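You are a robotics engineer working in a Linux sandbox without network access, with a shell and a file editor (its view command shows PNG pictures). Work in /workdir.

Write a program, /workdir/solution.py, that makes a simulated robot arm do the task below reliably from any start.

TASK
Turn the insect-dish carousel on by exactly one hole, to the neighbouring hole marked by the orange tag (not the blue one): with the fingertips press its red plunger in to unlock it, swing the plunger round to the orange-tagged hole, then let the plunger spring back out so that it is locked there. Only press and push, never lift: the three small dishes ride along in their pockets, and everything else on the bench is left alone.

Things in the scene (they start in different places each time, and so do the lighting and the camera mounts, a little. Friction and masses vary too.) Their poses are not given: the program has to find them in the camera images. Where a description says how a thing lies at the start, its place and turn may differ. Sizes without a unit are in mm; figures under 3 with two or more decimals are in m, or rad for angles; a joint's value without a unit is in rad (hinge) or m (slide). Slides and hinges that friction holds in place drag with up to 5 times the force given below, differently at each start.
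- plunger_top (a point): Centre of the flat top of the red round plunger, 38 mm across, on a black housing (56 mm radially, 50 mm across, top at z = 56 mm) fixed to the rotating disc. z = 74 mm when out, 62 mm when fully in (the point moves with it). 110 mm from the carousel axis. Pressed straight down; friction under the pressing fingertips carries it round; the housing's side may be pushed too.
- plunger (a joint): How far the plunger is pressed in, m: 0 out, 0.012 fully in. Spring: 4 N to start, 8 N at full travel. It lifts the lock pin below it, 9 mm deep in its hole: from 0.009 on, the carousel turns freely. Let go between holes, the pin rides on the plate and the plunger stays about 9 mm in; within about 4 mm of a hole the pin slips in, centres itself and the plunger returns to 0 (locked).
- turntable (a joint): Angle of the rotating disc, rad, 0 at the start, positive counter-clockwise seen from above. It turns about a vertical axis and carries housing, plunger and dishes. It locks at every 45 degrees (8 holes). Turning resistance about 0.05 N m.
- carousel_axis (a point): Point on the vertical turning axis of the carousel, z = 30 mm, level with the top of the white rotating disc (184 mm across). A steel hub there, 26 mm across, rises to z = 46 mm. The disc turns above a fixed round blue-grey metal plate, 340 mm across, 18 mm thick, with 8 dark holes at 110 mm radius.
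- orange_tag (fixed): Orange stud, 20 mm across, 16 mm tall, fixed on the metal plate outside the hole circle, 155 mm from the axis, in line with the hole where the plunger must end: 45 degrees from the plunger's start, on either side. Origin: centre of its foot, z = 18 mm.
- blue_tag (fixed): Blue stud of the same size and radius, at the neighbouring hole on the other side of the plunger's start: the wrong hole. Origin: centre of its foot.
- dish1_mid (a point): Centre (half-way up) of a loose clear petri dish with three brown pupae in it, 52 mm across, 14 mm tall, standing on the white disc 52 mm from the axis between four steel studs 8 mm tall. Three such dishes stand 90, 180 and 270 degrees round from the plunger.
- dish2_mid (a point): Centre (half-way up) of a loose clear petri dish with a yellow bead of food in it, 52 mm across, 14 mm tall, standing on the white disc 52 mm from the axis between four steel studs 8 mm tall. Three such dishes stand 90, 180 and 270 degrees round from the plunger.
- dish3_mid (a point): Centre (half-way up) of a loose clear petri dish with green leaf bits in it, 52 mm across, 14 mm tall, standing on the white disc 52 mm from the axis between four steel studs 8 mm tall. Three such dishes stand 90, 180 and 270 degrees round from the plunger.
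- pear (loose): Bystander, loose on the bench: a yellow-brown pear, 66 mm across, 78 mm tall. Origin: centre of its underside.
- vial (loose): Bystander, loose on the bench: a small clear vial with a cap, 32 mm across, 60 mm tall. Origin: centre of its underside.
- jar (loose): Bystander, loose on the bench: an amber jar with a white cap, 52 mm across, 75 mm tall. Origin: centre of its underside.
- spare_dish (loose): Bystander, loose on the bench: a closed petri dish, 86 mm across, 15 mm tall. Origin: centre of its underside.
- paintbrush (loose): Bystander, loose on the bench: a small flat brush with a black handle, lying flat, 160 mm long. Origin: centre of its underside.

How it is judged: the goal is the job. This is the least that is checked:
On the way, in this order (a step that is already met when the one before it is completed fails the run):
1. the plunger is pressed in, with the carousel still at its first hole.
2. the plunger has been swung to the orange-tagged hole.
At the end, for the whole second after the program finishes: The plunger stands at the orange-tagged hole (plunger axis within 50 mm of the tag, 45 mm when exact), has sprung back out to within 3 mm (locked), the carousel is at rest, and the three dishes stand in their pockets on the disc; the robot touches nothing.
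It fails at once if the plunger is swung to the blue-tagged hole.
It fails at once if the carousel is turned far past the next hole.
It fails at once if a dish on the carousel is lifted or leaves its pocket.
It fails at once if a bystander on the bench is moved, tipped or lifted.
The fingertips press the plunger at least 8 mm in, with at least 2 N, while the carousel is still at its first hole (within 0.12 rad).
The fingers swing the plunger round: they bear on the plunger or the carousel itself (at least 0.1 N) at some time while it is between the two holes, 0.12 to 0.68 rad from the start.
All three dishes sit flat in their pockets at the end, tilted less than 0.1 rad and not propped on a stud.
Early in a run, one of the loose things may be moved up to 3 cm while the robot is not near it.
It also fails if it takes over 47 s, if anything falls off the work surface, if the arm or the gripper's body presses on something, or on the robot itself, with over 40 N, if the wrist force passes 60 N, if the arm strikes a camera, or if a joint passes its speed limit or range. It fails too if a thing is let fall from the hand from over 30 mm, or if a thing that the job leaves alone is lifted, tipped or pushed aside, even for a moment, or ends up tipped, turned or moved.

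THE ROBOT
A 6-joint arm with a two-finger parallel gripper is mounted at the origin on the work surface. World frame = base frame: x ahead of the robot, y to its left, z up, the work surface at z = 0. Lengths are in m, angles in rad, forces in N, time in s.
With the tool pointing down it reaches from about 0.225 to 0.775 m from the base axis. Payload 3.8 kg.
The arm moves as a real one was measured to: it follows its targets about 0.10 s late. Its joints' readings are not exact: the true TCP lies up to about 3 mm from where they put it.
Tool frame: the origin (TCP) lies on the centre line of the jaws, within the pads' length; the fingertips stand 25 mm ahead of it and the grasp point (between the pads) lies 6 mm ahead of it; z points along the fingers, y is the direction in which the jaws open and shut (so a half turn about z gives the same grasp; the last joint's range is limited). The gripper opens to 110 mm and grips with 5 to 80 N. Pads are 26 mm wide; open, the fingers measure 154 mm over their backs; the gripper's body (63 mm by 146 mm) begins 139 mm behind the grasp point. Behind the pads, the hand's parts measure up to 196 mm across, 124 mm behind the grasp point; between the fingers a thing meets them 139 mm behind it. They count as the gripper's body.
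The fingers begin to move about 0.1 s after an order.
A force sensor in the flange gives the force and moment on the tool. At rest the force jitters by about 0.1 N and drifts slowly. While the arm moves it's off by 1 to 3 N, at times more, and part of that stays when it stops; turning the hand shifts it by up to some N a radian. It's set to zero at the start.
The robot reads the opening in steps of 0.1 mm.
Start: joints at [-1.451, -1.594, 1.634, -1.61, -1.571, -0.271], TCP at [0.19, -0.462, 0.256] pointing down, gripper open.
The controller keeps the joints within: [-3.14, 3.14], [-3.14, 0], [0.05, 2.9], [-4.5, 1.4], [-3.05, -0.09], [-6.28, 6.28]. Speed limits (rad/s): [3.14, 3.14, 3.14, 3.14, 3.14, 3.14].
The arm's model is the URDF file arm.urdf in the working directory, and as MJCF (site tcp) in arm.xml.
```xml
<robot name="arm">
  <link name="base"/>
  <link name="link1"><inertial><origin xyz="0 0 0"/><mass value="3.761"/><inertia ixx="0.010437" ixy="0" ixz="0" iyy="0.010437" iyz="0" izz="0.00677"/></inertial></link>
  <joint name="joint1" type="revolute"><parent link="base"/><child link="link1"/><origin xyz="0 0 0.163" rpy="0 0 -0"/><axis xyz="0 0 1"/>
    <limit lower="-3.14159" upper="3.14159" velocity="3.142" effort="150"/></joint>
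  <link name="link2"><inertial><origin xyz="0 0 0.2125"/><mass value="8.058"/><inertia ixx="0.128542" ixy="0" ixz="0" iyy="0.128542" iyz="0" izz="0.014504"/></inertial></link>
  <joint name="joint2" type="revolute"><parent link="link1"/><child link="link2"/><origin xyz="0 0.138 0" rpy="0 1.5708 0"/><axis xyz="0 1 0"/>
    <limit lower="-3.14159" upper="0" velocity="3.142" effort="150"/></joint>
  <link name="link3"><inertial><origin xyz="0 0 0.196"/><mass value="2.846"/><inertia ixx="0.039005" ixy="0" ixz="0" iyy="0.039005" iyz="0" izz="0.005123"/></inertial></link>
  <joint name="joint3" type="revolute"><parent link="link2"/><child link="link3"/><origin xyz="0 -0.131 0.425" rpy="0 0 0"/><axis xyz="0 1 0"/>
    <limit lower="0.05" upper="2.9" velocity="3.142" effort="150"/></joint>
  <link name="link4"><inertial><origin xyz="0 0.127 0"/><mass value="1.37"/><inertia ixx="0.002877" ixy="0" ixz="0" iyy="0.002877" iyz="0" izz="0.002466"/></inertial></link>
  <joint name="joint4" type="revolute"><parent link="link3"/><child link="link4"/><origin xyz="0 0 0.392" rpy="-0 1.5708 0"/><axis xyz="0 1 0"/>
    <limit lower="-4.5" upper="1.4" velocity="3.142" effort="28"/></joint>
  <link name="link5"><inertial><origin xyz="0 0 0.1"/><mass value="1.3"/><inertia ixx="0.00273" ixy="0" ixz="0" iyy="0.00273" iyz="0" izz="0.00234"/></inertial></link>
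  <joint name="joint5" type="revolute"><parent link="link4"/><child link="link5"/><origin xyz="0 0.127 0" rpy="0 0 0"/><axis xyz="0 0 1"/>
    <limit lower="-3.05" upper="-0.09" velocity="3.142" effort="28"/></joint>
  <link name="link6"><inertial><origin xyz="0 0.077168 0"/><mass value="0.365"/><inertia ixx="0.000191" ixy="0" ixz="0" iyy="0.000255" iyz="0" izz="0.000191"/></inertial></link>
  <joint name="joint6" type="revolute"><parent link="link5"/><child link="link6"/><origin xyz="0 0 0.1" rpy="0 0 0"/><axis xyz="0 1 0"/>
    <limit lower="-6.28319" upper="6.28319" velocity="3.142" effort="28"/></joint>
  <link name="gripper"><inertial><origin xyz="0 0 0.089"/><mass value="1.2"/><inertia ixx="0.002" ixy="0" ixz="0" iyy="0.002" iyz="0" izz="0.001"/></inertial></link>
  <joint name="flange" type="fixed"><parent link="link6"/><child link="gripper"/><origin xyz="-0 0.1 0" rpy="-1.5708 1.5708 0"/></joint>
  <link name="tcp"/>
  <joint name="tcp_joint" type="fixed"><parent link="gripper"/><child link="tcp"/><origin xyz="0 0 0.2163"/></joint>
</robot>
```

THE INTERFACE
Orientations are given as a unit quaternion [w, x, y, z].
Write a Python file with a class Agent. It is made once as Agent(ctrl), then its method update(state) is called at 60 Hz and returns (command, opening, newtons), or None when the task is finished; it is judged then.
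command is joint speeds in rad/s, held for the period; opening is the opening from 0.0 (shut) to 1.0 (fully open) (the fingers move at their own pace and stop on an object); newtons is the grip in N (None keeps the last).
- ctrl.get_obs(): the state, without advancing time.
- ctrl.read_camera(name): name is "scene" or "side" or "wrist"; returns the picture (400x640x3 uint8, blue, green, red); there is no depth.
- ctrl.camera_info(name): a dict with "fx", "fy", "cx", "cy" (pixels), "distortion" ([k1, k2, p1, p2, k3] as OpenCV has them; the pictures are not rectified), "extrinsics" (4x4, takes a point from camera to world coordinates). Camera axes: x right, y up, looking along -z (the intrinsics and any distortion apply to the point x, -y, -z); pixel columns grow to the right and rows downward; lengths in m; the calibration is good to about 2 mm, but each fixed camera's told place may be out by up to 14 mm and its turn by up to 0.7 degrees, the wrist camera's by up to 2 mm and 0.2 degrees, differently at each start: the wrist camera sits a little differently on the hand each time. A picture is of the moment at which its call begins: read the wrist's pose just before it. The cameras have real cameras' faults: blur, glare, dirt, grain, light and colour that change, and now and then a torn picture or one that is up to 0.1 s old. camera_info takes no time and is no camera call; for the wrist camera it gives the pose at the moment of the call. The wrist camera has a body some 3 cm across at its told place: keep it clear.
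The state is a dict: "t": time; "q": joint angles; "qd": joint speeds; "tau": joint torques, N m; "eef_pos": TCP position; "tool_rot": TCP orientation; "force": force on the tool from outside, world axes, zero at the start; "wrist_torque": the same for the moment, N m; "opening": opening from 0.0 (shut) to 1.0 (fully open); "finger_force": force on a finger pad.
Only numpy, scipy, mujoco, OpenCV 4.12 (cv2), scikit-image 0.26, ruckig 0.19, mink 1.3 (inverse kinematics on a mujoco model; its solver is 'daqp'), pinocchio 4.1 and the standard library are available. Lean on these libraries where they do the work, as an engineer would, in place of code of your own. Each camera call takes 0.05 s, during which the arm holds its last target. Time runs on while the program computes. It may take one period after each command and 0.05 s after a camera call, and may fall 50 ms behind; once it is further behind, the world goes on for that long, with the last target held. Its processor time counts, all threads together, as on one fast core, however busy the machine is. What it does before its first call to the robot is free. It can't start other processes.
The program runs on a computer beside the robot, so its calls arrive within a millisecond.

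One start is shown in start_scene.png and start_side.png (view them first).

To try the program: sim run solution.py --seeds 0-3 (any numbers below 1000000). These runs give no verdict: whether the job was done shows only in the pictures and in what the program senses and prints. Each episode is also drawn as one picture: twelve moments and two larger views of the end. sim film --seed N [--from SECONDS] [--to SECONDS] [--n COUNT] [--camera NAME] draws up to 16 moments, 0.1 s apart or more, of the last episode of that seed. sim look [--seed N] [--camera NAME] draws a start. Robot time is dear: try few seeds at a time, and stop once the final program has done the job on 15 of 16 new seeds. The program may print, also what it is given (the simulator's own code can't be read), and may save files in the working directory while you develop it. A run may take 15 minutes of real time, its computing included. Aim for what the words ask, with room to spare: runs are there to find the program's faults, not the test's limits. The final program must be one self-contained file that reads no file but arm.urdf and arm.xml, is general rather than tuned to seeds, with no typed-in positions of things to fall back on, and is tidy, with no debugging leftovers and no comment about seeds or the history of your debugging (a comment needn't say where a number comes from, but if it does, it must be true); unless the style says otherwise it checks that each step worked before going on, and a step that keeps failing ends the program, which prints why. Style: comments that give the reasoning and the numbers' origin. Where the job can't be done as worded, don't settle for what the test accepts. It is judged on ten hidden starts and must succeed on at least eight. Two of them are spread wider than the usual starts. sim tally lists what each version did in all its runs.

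View /workdir/start_scene.png

View /workdir/start_side.png

```bash
cd /workdir; ls -la; cat arm.xml; sim --help; nproc
```

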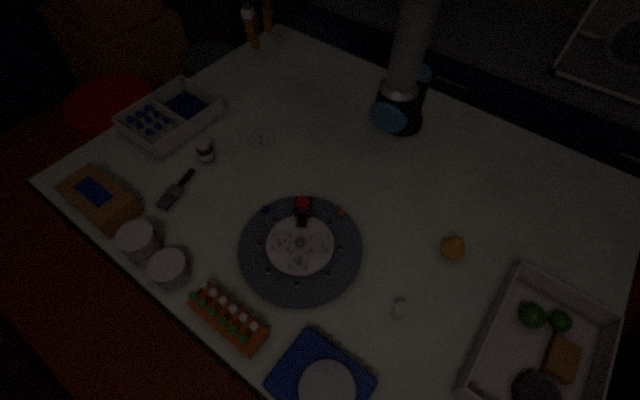

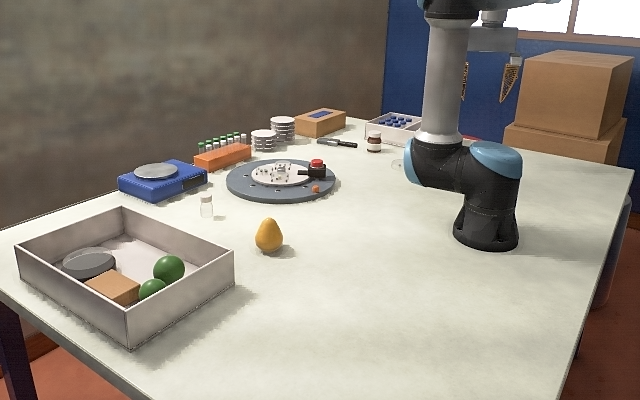

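```text
total 716
drwxr-xr-x  3 agent agent   4096 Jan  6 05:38 .
drwxr-xr-x 23 root  root    4096 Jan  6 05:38 ..
-rw-r--r--  1 agent agent   2853 Jan  1  1970 arm.urdf
-rw-r--r--  1 agent agent   1907 Jan  1  1970 arm.xml
drwxr-xr-x  2 agent agent   4096 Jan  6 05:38 pics
-rw-r--r--  1 agent agent 375598 Jan  1  1970 start_scene.png
-rw-r--r--  1 agent agent 331937 Jan  1  1970 start_side.png
<mujoco model="arm">
  <compiler angle="radian" eulerseq="XYZ"/>
  <worldbody>
    <body name="link1" pos="0 0 0.163" euler="0 0 -0">
      <joint name="joint1" axis="0 0 1" range="-3.14159 3.14159" armature="2.93"/>
      <inertial pos="0 0 0" mass="3.761" fullinertia="0.010437 0.010437 0.00677 0 0 0"/>
      <body name="link2" pos="0 0.138 0" euler="0 1.5708 0">
        <joint name="joint2" axis="0 1 0" range="-3.14159 0" armature="2.94"/>
        <inertial pos="0 0 0.2125" mass="8.058" fullinertia="0.128542 0.128542 0.014504 0 0 0"/>
        <body name="link3" pos="0 -0.131 0.425" euler="0 0 0">
          <joint name="joint3" axis="0 1 0" range="0.05 2.9" armature="2.6"/>
          <inertial pos="0 0 0.196" mass="2.846" fullinertia="0.039005 0.039005 0.005123 0 0 0"/>
          <body name="link4" pos="0 0 0.392" euler="-0 1.5708 0">
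            <joint name="joint4" axis="0 1 0" range="-4.5 1.4" armature="0.307"/>
            <inertial pos="0 0.127 0" mass="1.37" fullinertia="0.002877 0.002877 0.002466 0 0 0"/>
            <body name="link5" pos="0 0.127 0" euler="0 0 0">
              <joint name="joint5" axis="0 0 1" range="-3.05 -0.09" armature="0.302"/>
              <inertial pos="0 0 0.1" mass="1.3" fullinertia="0.00273 0.00273 0.00234 0 0 0"/>
              <body name="link6" pos="0 0 0.1" euler="0 0 0">
                <joint name="joint6" axis="0 1 0" range="-6.28319 6.28319" armature="0.292"/>
                <inertial pos="0 0.077168 0" mass="0.365" fullinertia="0.000191 0.000255 0.000191 0 0 0"/>
                <body name="gripper" pos="-0 0.1 0" euler="-1.5708 1.5708 0">
                  <inertial pos="0 0 0.089" mass="1.2" diaginertia="0.002 0.002 0.001"/>
                  <site name="tcp" pos="0 0 0.2163"/>
                </body>
              </body>
            </body>
          </body>
        </body>
      </body>
    </body>
  </worldbody>
</mujoco>usage: sim [-h] {run,look,film,tally} ...

positional arguments:
  {run,look,film,tally}

options:
  -h, --help            show this help message and exit
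4
```

```bash
cd /workdir; sim run --help; sim look --help; sim film --help; sim tally; ls pics; sim look --seed 1 --camera wrist; sim look --seed 1; ls pics
```

```text
usage: sim run [-h] [--seeds SEEDS] [--film] program

positional arguments:
  program

options:
  -h, --help     show this help message and exit
  --seeds SEEDS
  --film
usage: sim look [-h] [--seed SEED] [--camera CAMERA]

options:
  -h, --help       show this help message and exit
  --seed SEED
  --camera CAMERA
usage: sim film [-h] [--seed SEED] [--from START] [--to STOP] [--n N]
                [--camera CAMERA]

options:
  -h, --help       show this help message and exit
  --seed SEED
  --from START
  --to STOP
  --n N
  --camera CAMERA
no runs yet
picture: /workdir/pics/look_1.png
picture: /workdir/pics/look_2.png
look_1.png
look_2.png
```

View /workdir/pics/look_1.png

View /workdir/pics/look_2.png

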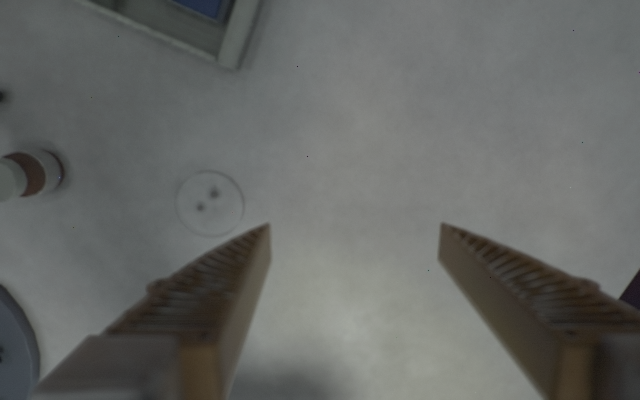

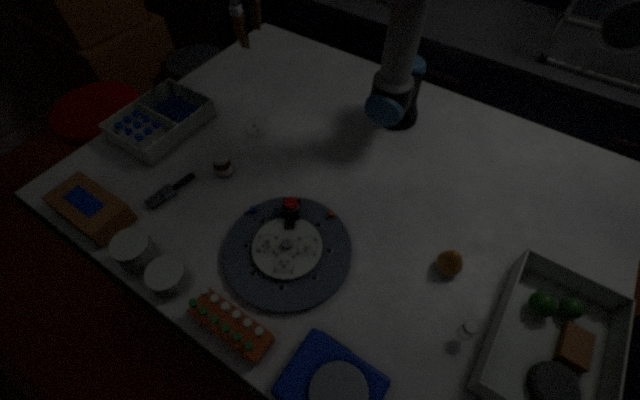

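```bash
cd /workdir; for s in 2 3 4 5 6 7 8 9 10; do sim look --seed $s --camera scene; done; for s in 2 3 4 5 6 7 8 9 10; do sim look --seed $s --camera side; done; python3 -c "
import cv2,numpy as np
im=[cv2.imread(f'pics/look_{i}.png') for i in range(3,21)]
print(im[0].shape)
for k,n in ((0,'a'),(9,'b')):
  cv2.imwrite(f'/tmp/{n}.png',np.vstack([np.hstack(im[k+3*r:k+3*r+3]) for r in range(3)]))
"
```

View /tmp/a.png

View /tmp/b.png

```text
picture: /workdir/pics/look_3.png
picture: /workdir/pics/look_4.png
picture: /workdir/pics/look_5.png
picture: /workdir/pics/look_6.png
picture: /workdir/pics/look_7.png
picture: /workdir/pics/look_8.png
picture: /workdir/pics/look_9.png
picture: /workdir/pics/look_10.png
picture: /workdir/pics/look_11.png
picture: /workdir/pics/look_12.png
picture: /workdir/pics/look_13.png
picture: /workdir/pics/look_14.png
picture: /workdir/pics/look_15.png
picture: /workdir/pics/look_16.png
picture: /workdir/pics/look_17.png
picture: /workdir/pics/look_18.png
picture: /workdir/pics/look_19.png
picture: /workdir/pics/look_20.png
(400, 640, 3)
```

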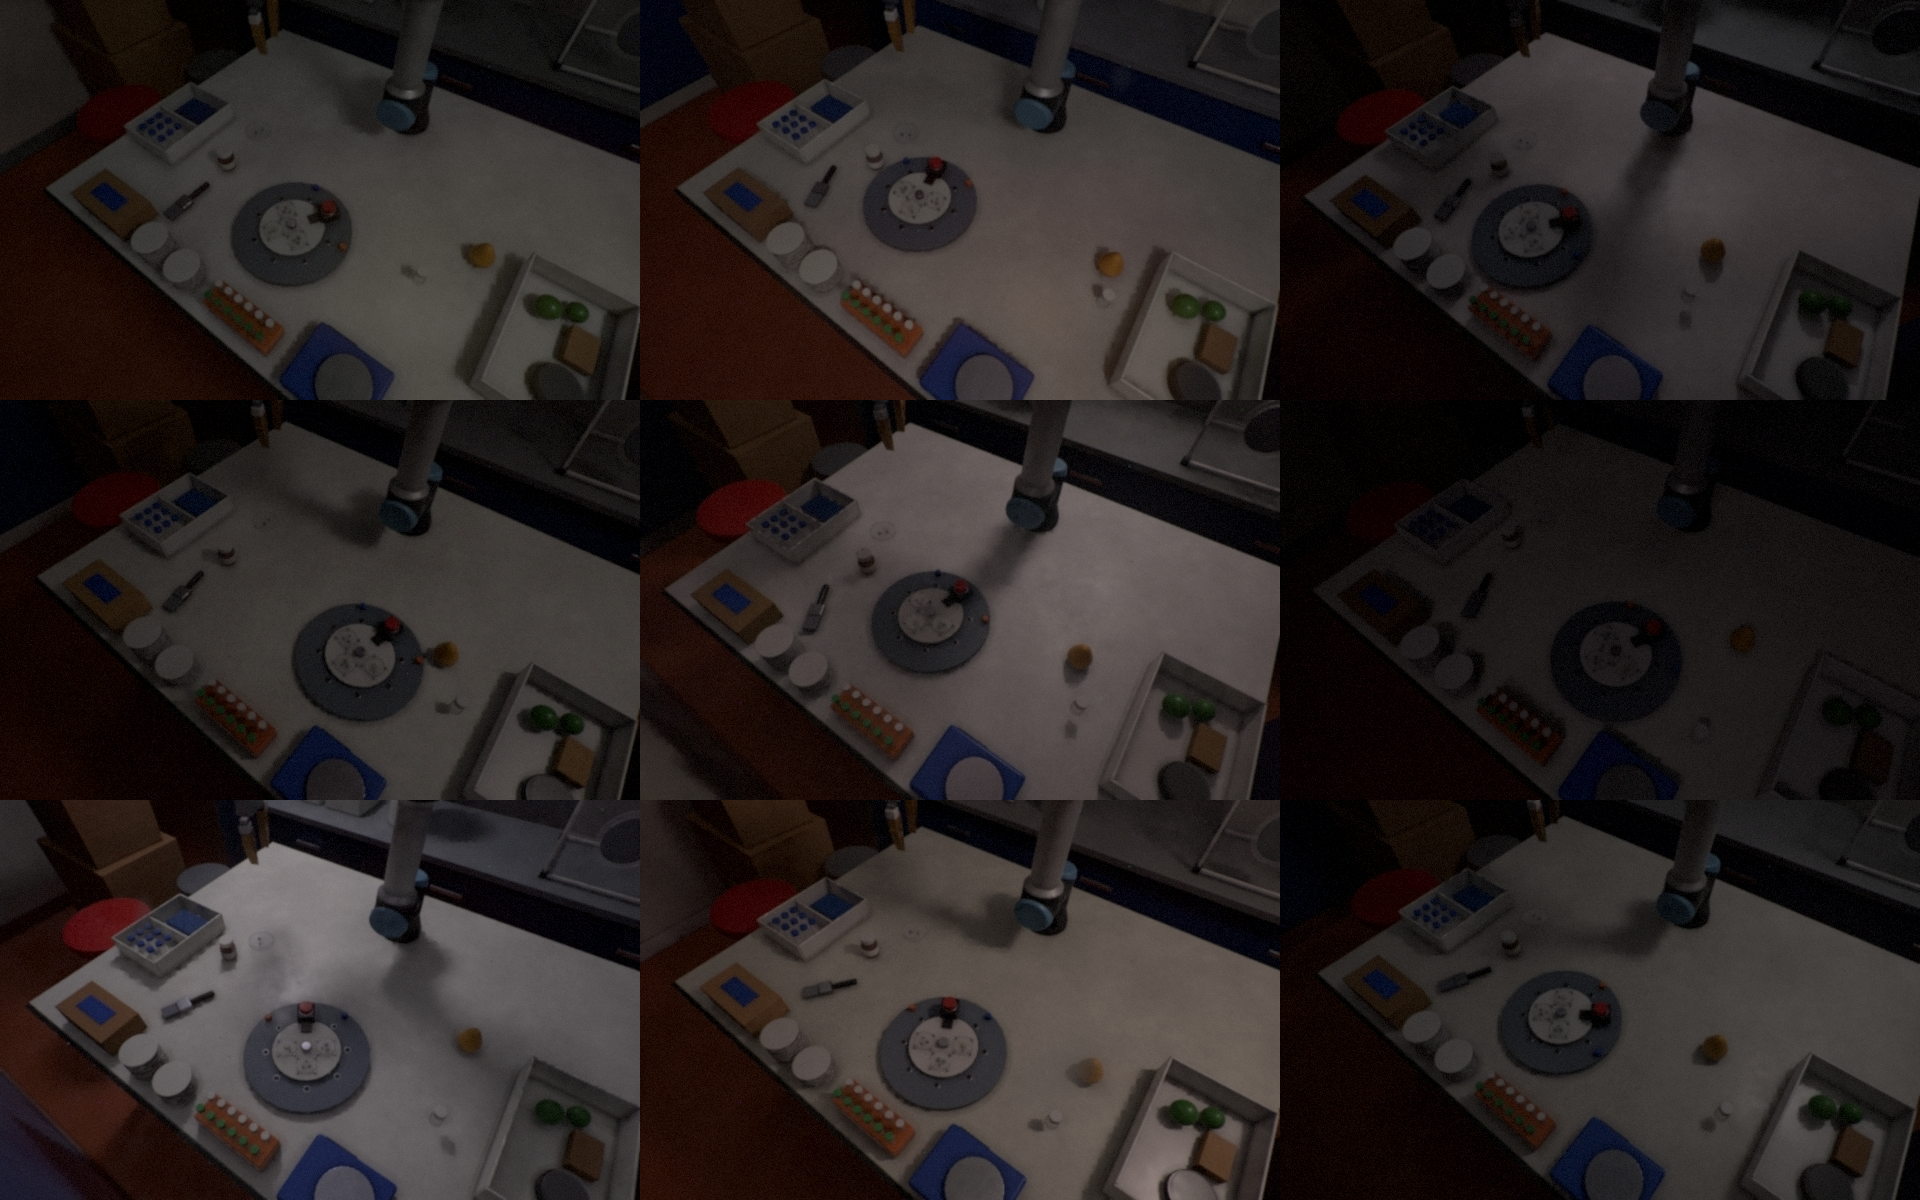

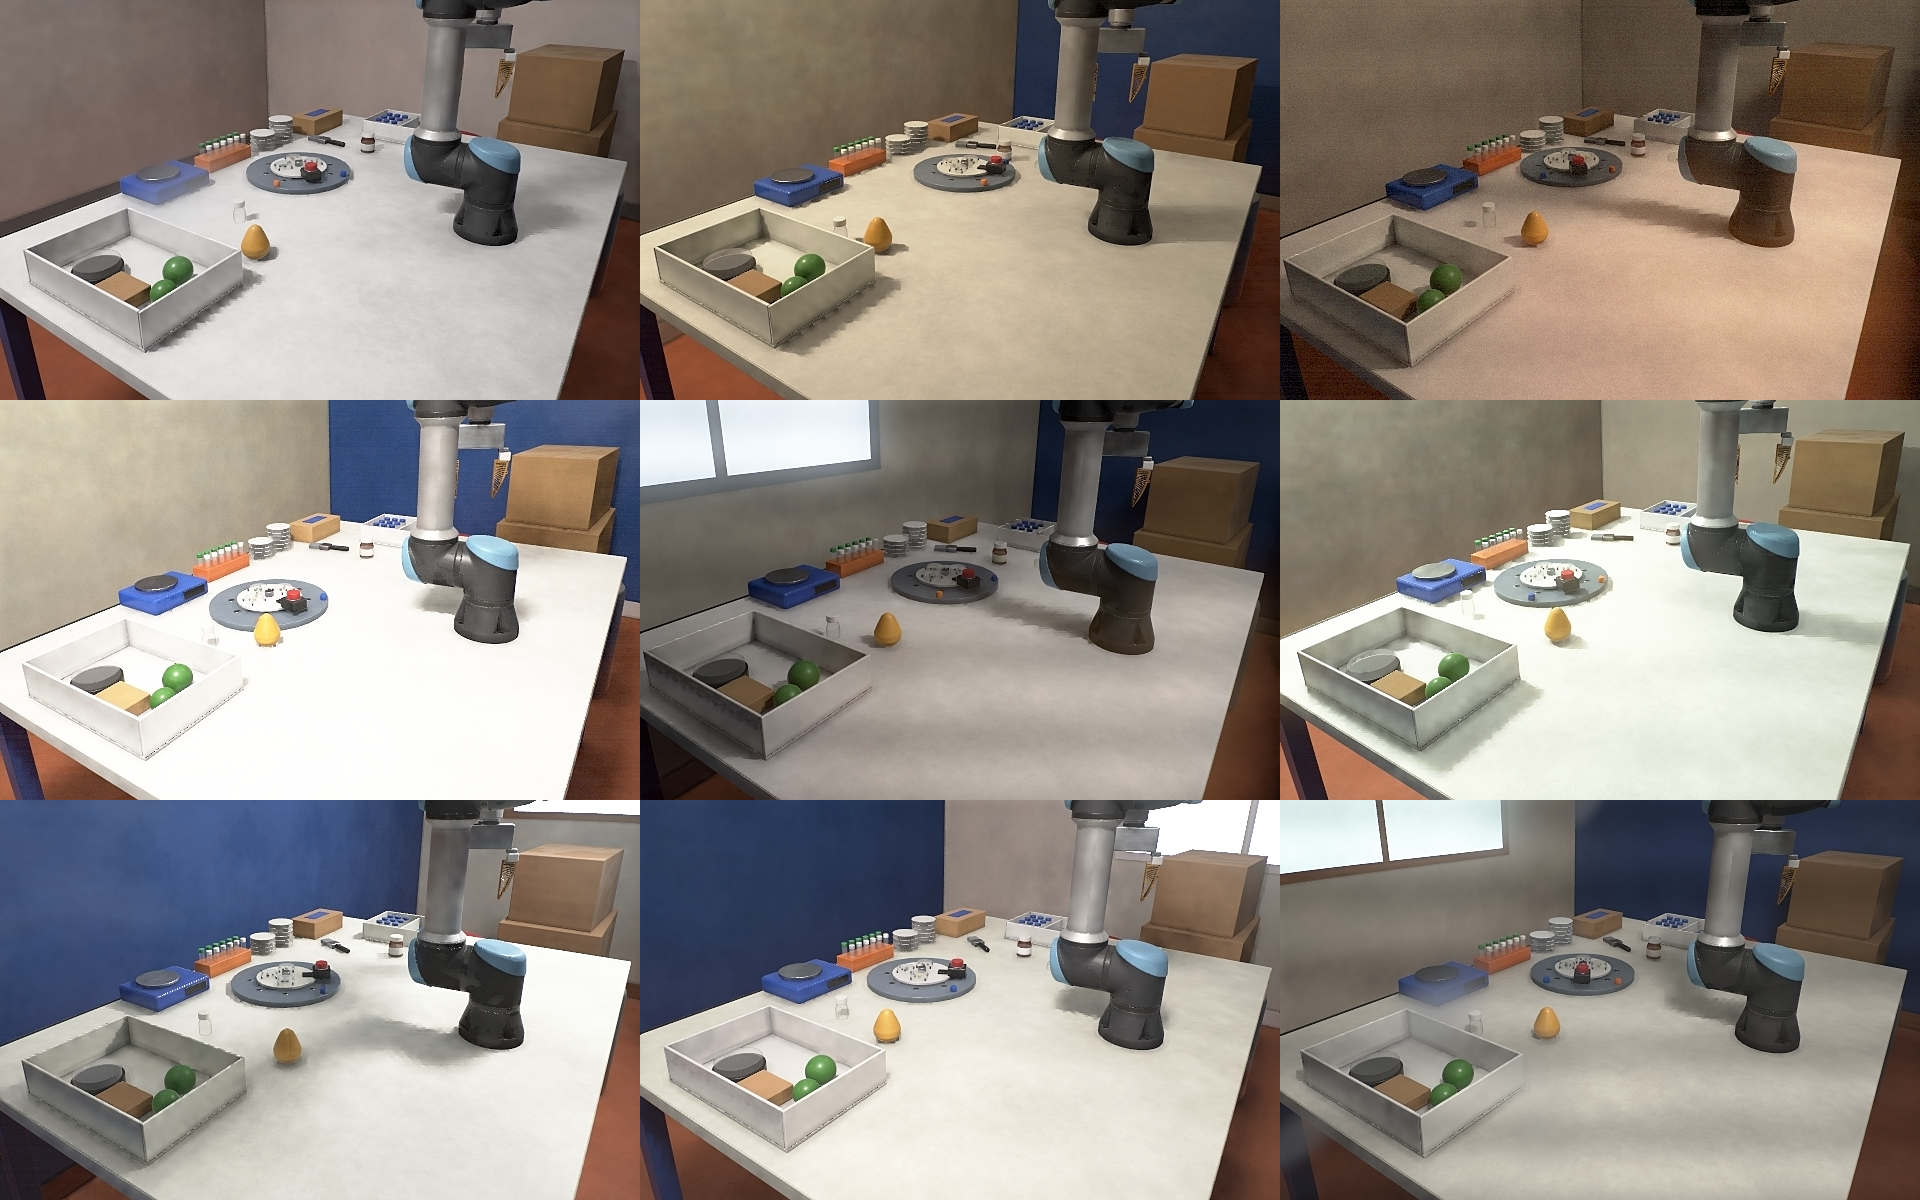

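```bash
mkdir -p /workdir/dev && cd /workdir && cat > dev/probe.py <<'EOF'
import numpy as np, mujoco, mink, pickle, time, os
from scipy.spatial.transform import Rotation as R
DT=1/60
class Agent:
    def __init__(s,ctrl):
        s.c=ctrl; s.m=mujoco.MjModel.from_xml_path('arm.xml'); s.cfg=mink.Configuration(s.m)
        s.task=mink.FrameTask('tcp','site',1.0,1.0,lm_damping=1e-6)
        s.g=s.run(); s.log=[]; s.shots=[]; s.op=1.0
    def ik(s,p,Rm,q):
        s.cfg.update(q); s.task.set_target(mink.SE3.from_rotation_and_translation(mink.SO3.from_matrix(Rm),np.array(p)))
        for i in range(30):
            v=mink.solve_ik(s.cfg,[s.task],1.0,'daqp',1e-6); n=np.abs(v).max()
            s.cfg.integrate_inplace(v*min(1,0.3/max(n,1e-9)),1.0)
            if n<1e-6: break
        return s.cfg.q.copy()
    def shot(s,n):
        i=s.c.camera_info(n); o=s.c.get_obs(); im=s.c.read_camera(n); s.shots.append((n,i,o,im))
    def mv(s,q,T):
        q0=s.q.copy(); N=int(T/DT)
        for k in range(1,N+1):
            u=k/N; u=u**3*(10-15*u+6*u*u); qn=q0+(q-q0)*u; v=(qn-s.q)/DT; s.q=qn; yield v
        for k in range(30): yield np.zeros(6)
    def run(s):
        s.q=np.array(s.st['q'])
        for n in ['scene']*4+['side']*2+['wrist']: s.shot(n)
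        for n in ['scene','side','wrist']: print(n,s.c.camera_info(n))
        print(s.st)
        R0=R.from_quat(s.st['tool_rot'],scalar_first=True).as_matrix()
        E=np.array(s.c.camera_info('wrist')['extrinsics'])
        print('R0',R0.round(3)); print('cam in tool',(R0.T@E[:3,:3]).round(3),R0.T@(E[:3,3]-s.st['eef_pos']))
        q=s.q.copy(); q[0]+=1.15
        s.cfg.update(q); R1=s.cfg.get_transform_frame_to_world('tcp','site').rotation().as_matrix()
        for p,op in (((.47,-.03,.26),1),((.47,-.03,.18),1),((.42,-.03,.13),0)):
            q=s.ik(p,R1,q); s.op=op
            yield from s.mv(q,1.8 if p[2]>.2 else 1.0)
            s.shot('wrist'); s.shot('wrist'); print(s.st['t'],s.st['q']-s.q,s.st['eef_pos'],s.st['opening'],s.st['force'])
        s.shot('side'); s.shot('scene')
        pickle.dump((s.shots,s.log),open(f'dev/probe_{int(time.time()*1000)}.pkl','wb'))
    def update(s,st):
        s.st=st; v=next(s.g,None)
        s.log.append((st,s.q.copy()))
        return None if v is None else (v,s.op,20)
EOF
sim run dev/probe.py --seeds 7; ls dev pics
```

```text
seed 7: ran (7.35 s)
  peaks (forces smoothed over 0.04 s; joint_speed as a share of its limit): {'wrist_N': 1.53, 'joint_speed': 0.36}
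  printed:
    scene {'fx': 358.1666666666667, 'fy': 358.00000000000006, 'cx': 320.3333333333333, 'cy': 199.83333333333334, 'distortion': array([-0.028 ,  0.0185,  0.    ,  0.    ,  0.    ]), 'extrinsics': array([[-0.57751436, -0.661169  ,  0.47888696,  0.96323471],
           [ 0.81632135, -0.46062004,  0.3484948 ,  0.33127659],
           [-0.00982903,  0.5921864 ,  0.80574106,  0.84805511],
           [ 0.        ,  0.        ,  0.        ,  1.        ]])}
    side {'fx': 492.4, 'fy': 492.4, 'cx': 318.6, 'cy': 160.5, 'distortion': array([ 0.16, -0.22,  0.  ,  0.  ,  0.  ]), 'extrinsics': array([[-0.82744279,  0.17417429, -0.53385555, -0.28969348],
           [-0.56087267, -0.30301625,  0.77045636,  1.15155862],
           [-0.02757322,  0.93693354,  0.34841821,  0.57524598],
           [ 0.        ,  0.        ,  0.        ,  1.        ]])}
    wrist {'fx': 363.0416666666667, 'fy': 362.58333333333337, 'cx': 321.5083333333333, 'cy': 200.83333333333331, 'distortion': array([-5.357e-02,  5.939e-02, -7.800e-04, -1.000e-05, -2.017e-02]), 'extrinsics': array([[-9.24407920e-01,  3.69440253e-01,  9.47834211e-02,
             2.42875297e-01],
           [-3.81404109e-01, -8.94786527e-01, -2.32137839e-01,
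            -5.31727768e-01],
           [-9.50133733e-04, -2.50740843e-01,  9.68053783e-01,
             4.52702781e-01],
           [ 0.00000000e+00,  0.00000000e+00,  0.00000000e+00,
             1.00000000e+00]])}
    {'t': 0.0, 'q': array([-1.451304, -1.594296,  1.6338  , -1.610328, -1.570788, -0.27132 ]), 'qd': array([-0.0002813 ,  0.00014287, -0.00049681,  0.00062691,  0.00049373,
           -0.00072265]), 'tau': array([ 2.97464582e-03, -2.35287512e+01, -2.45665115e+01, -2.79914702e+00,
           -1.15710028e-02, -5.96031933e-03]), 'eef_pos': array([ 0.19047164, -0.46230729,  0.25610388]), 'tool_rot': array([ 1.21725135e-05,  5.56354375e-01,  8.30945130e-01, -7.78558688e-06]), 'force': array([0., 0., 0.]), 'wrist_torque': array([ 0.00430157, -0.00149934, -0.00397165]), 'finger_force': 0.0, 'opening': 0.9995837104072399}
    R0 [[-0.381  0.925  0.   ]
     [ 0.925  0.381 -0.   ]
     [-0.     0.    -1.   ]]
    cam in tool [[-0.001 -0.968 -0.251]
     [-1.     0.001 -0.001]
     [ 0.001  0.251 -0.968]] [-0.08415448  0.02200753 -0.19659645]
    2.65 [ 4.90299218e-06 -6.89348115e-06  1.21378112e-05  6.30513647e-06
     -2.50246202e-05  8.90298620e-06] [ 0.46999193 -0.03000391  0.25999854] 0.9995837104072399 [-3.08199863  1.44513961 -0.32277819]
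    4.25 [ 1.69029875e-05 -2.19065919e-06 -3.25159260e-06  2.89917057e-05
     -1.30246135e-05  2.09029792e-05] [ 0.46999269 -0.02999438  0.18000168] 0.9995837104072399 [-3.06013921  1.37437102 -0.23517447]
    5.85 [ 2.43902724e-06 -2.85137653e-05  4.85853852e-06  2.27851691e-05
     -1.38689193e-05  1.84390450e-05] [ 0.41999173 -0.03000105  0.13000866] 0.004452488687782806 [-2.82717118  1.70696428  0.13382068]
seed 7 drawn, picture: /workdir/pics/film_1_7.png
1 run
dev:
probe.py
probe_1799214023765.pkl

pics:
film_1_7.png
look_1.png
look_10.png
look_11.png
look_12.png
look_13.png
look_14.png
look_15.png
look_16.png
look_17.png
look_18.png
look_19.png
look_2.png
look_20.png
look_3.png
look_4.png
look_5.png
look_6.png
look_7.png
look_8.png
look_9.png
```

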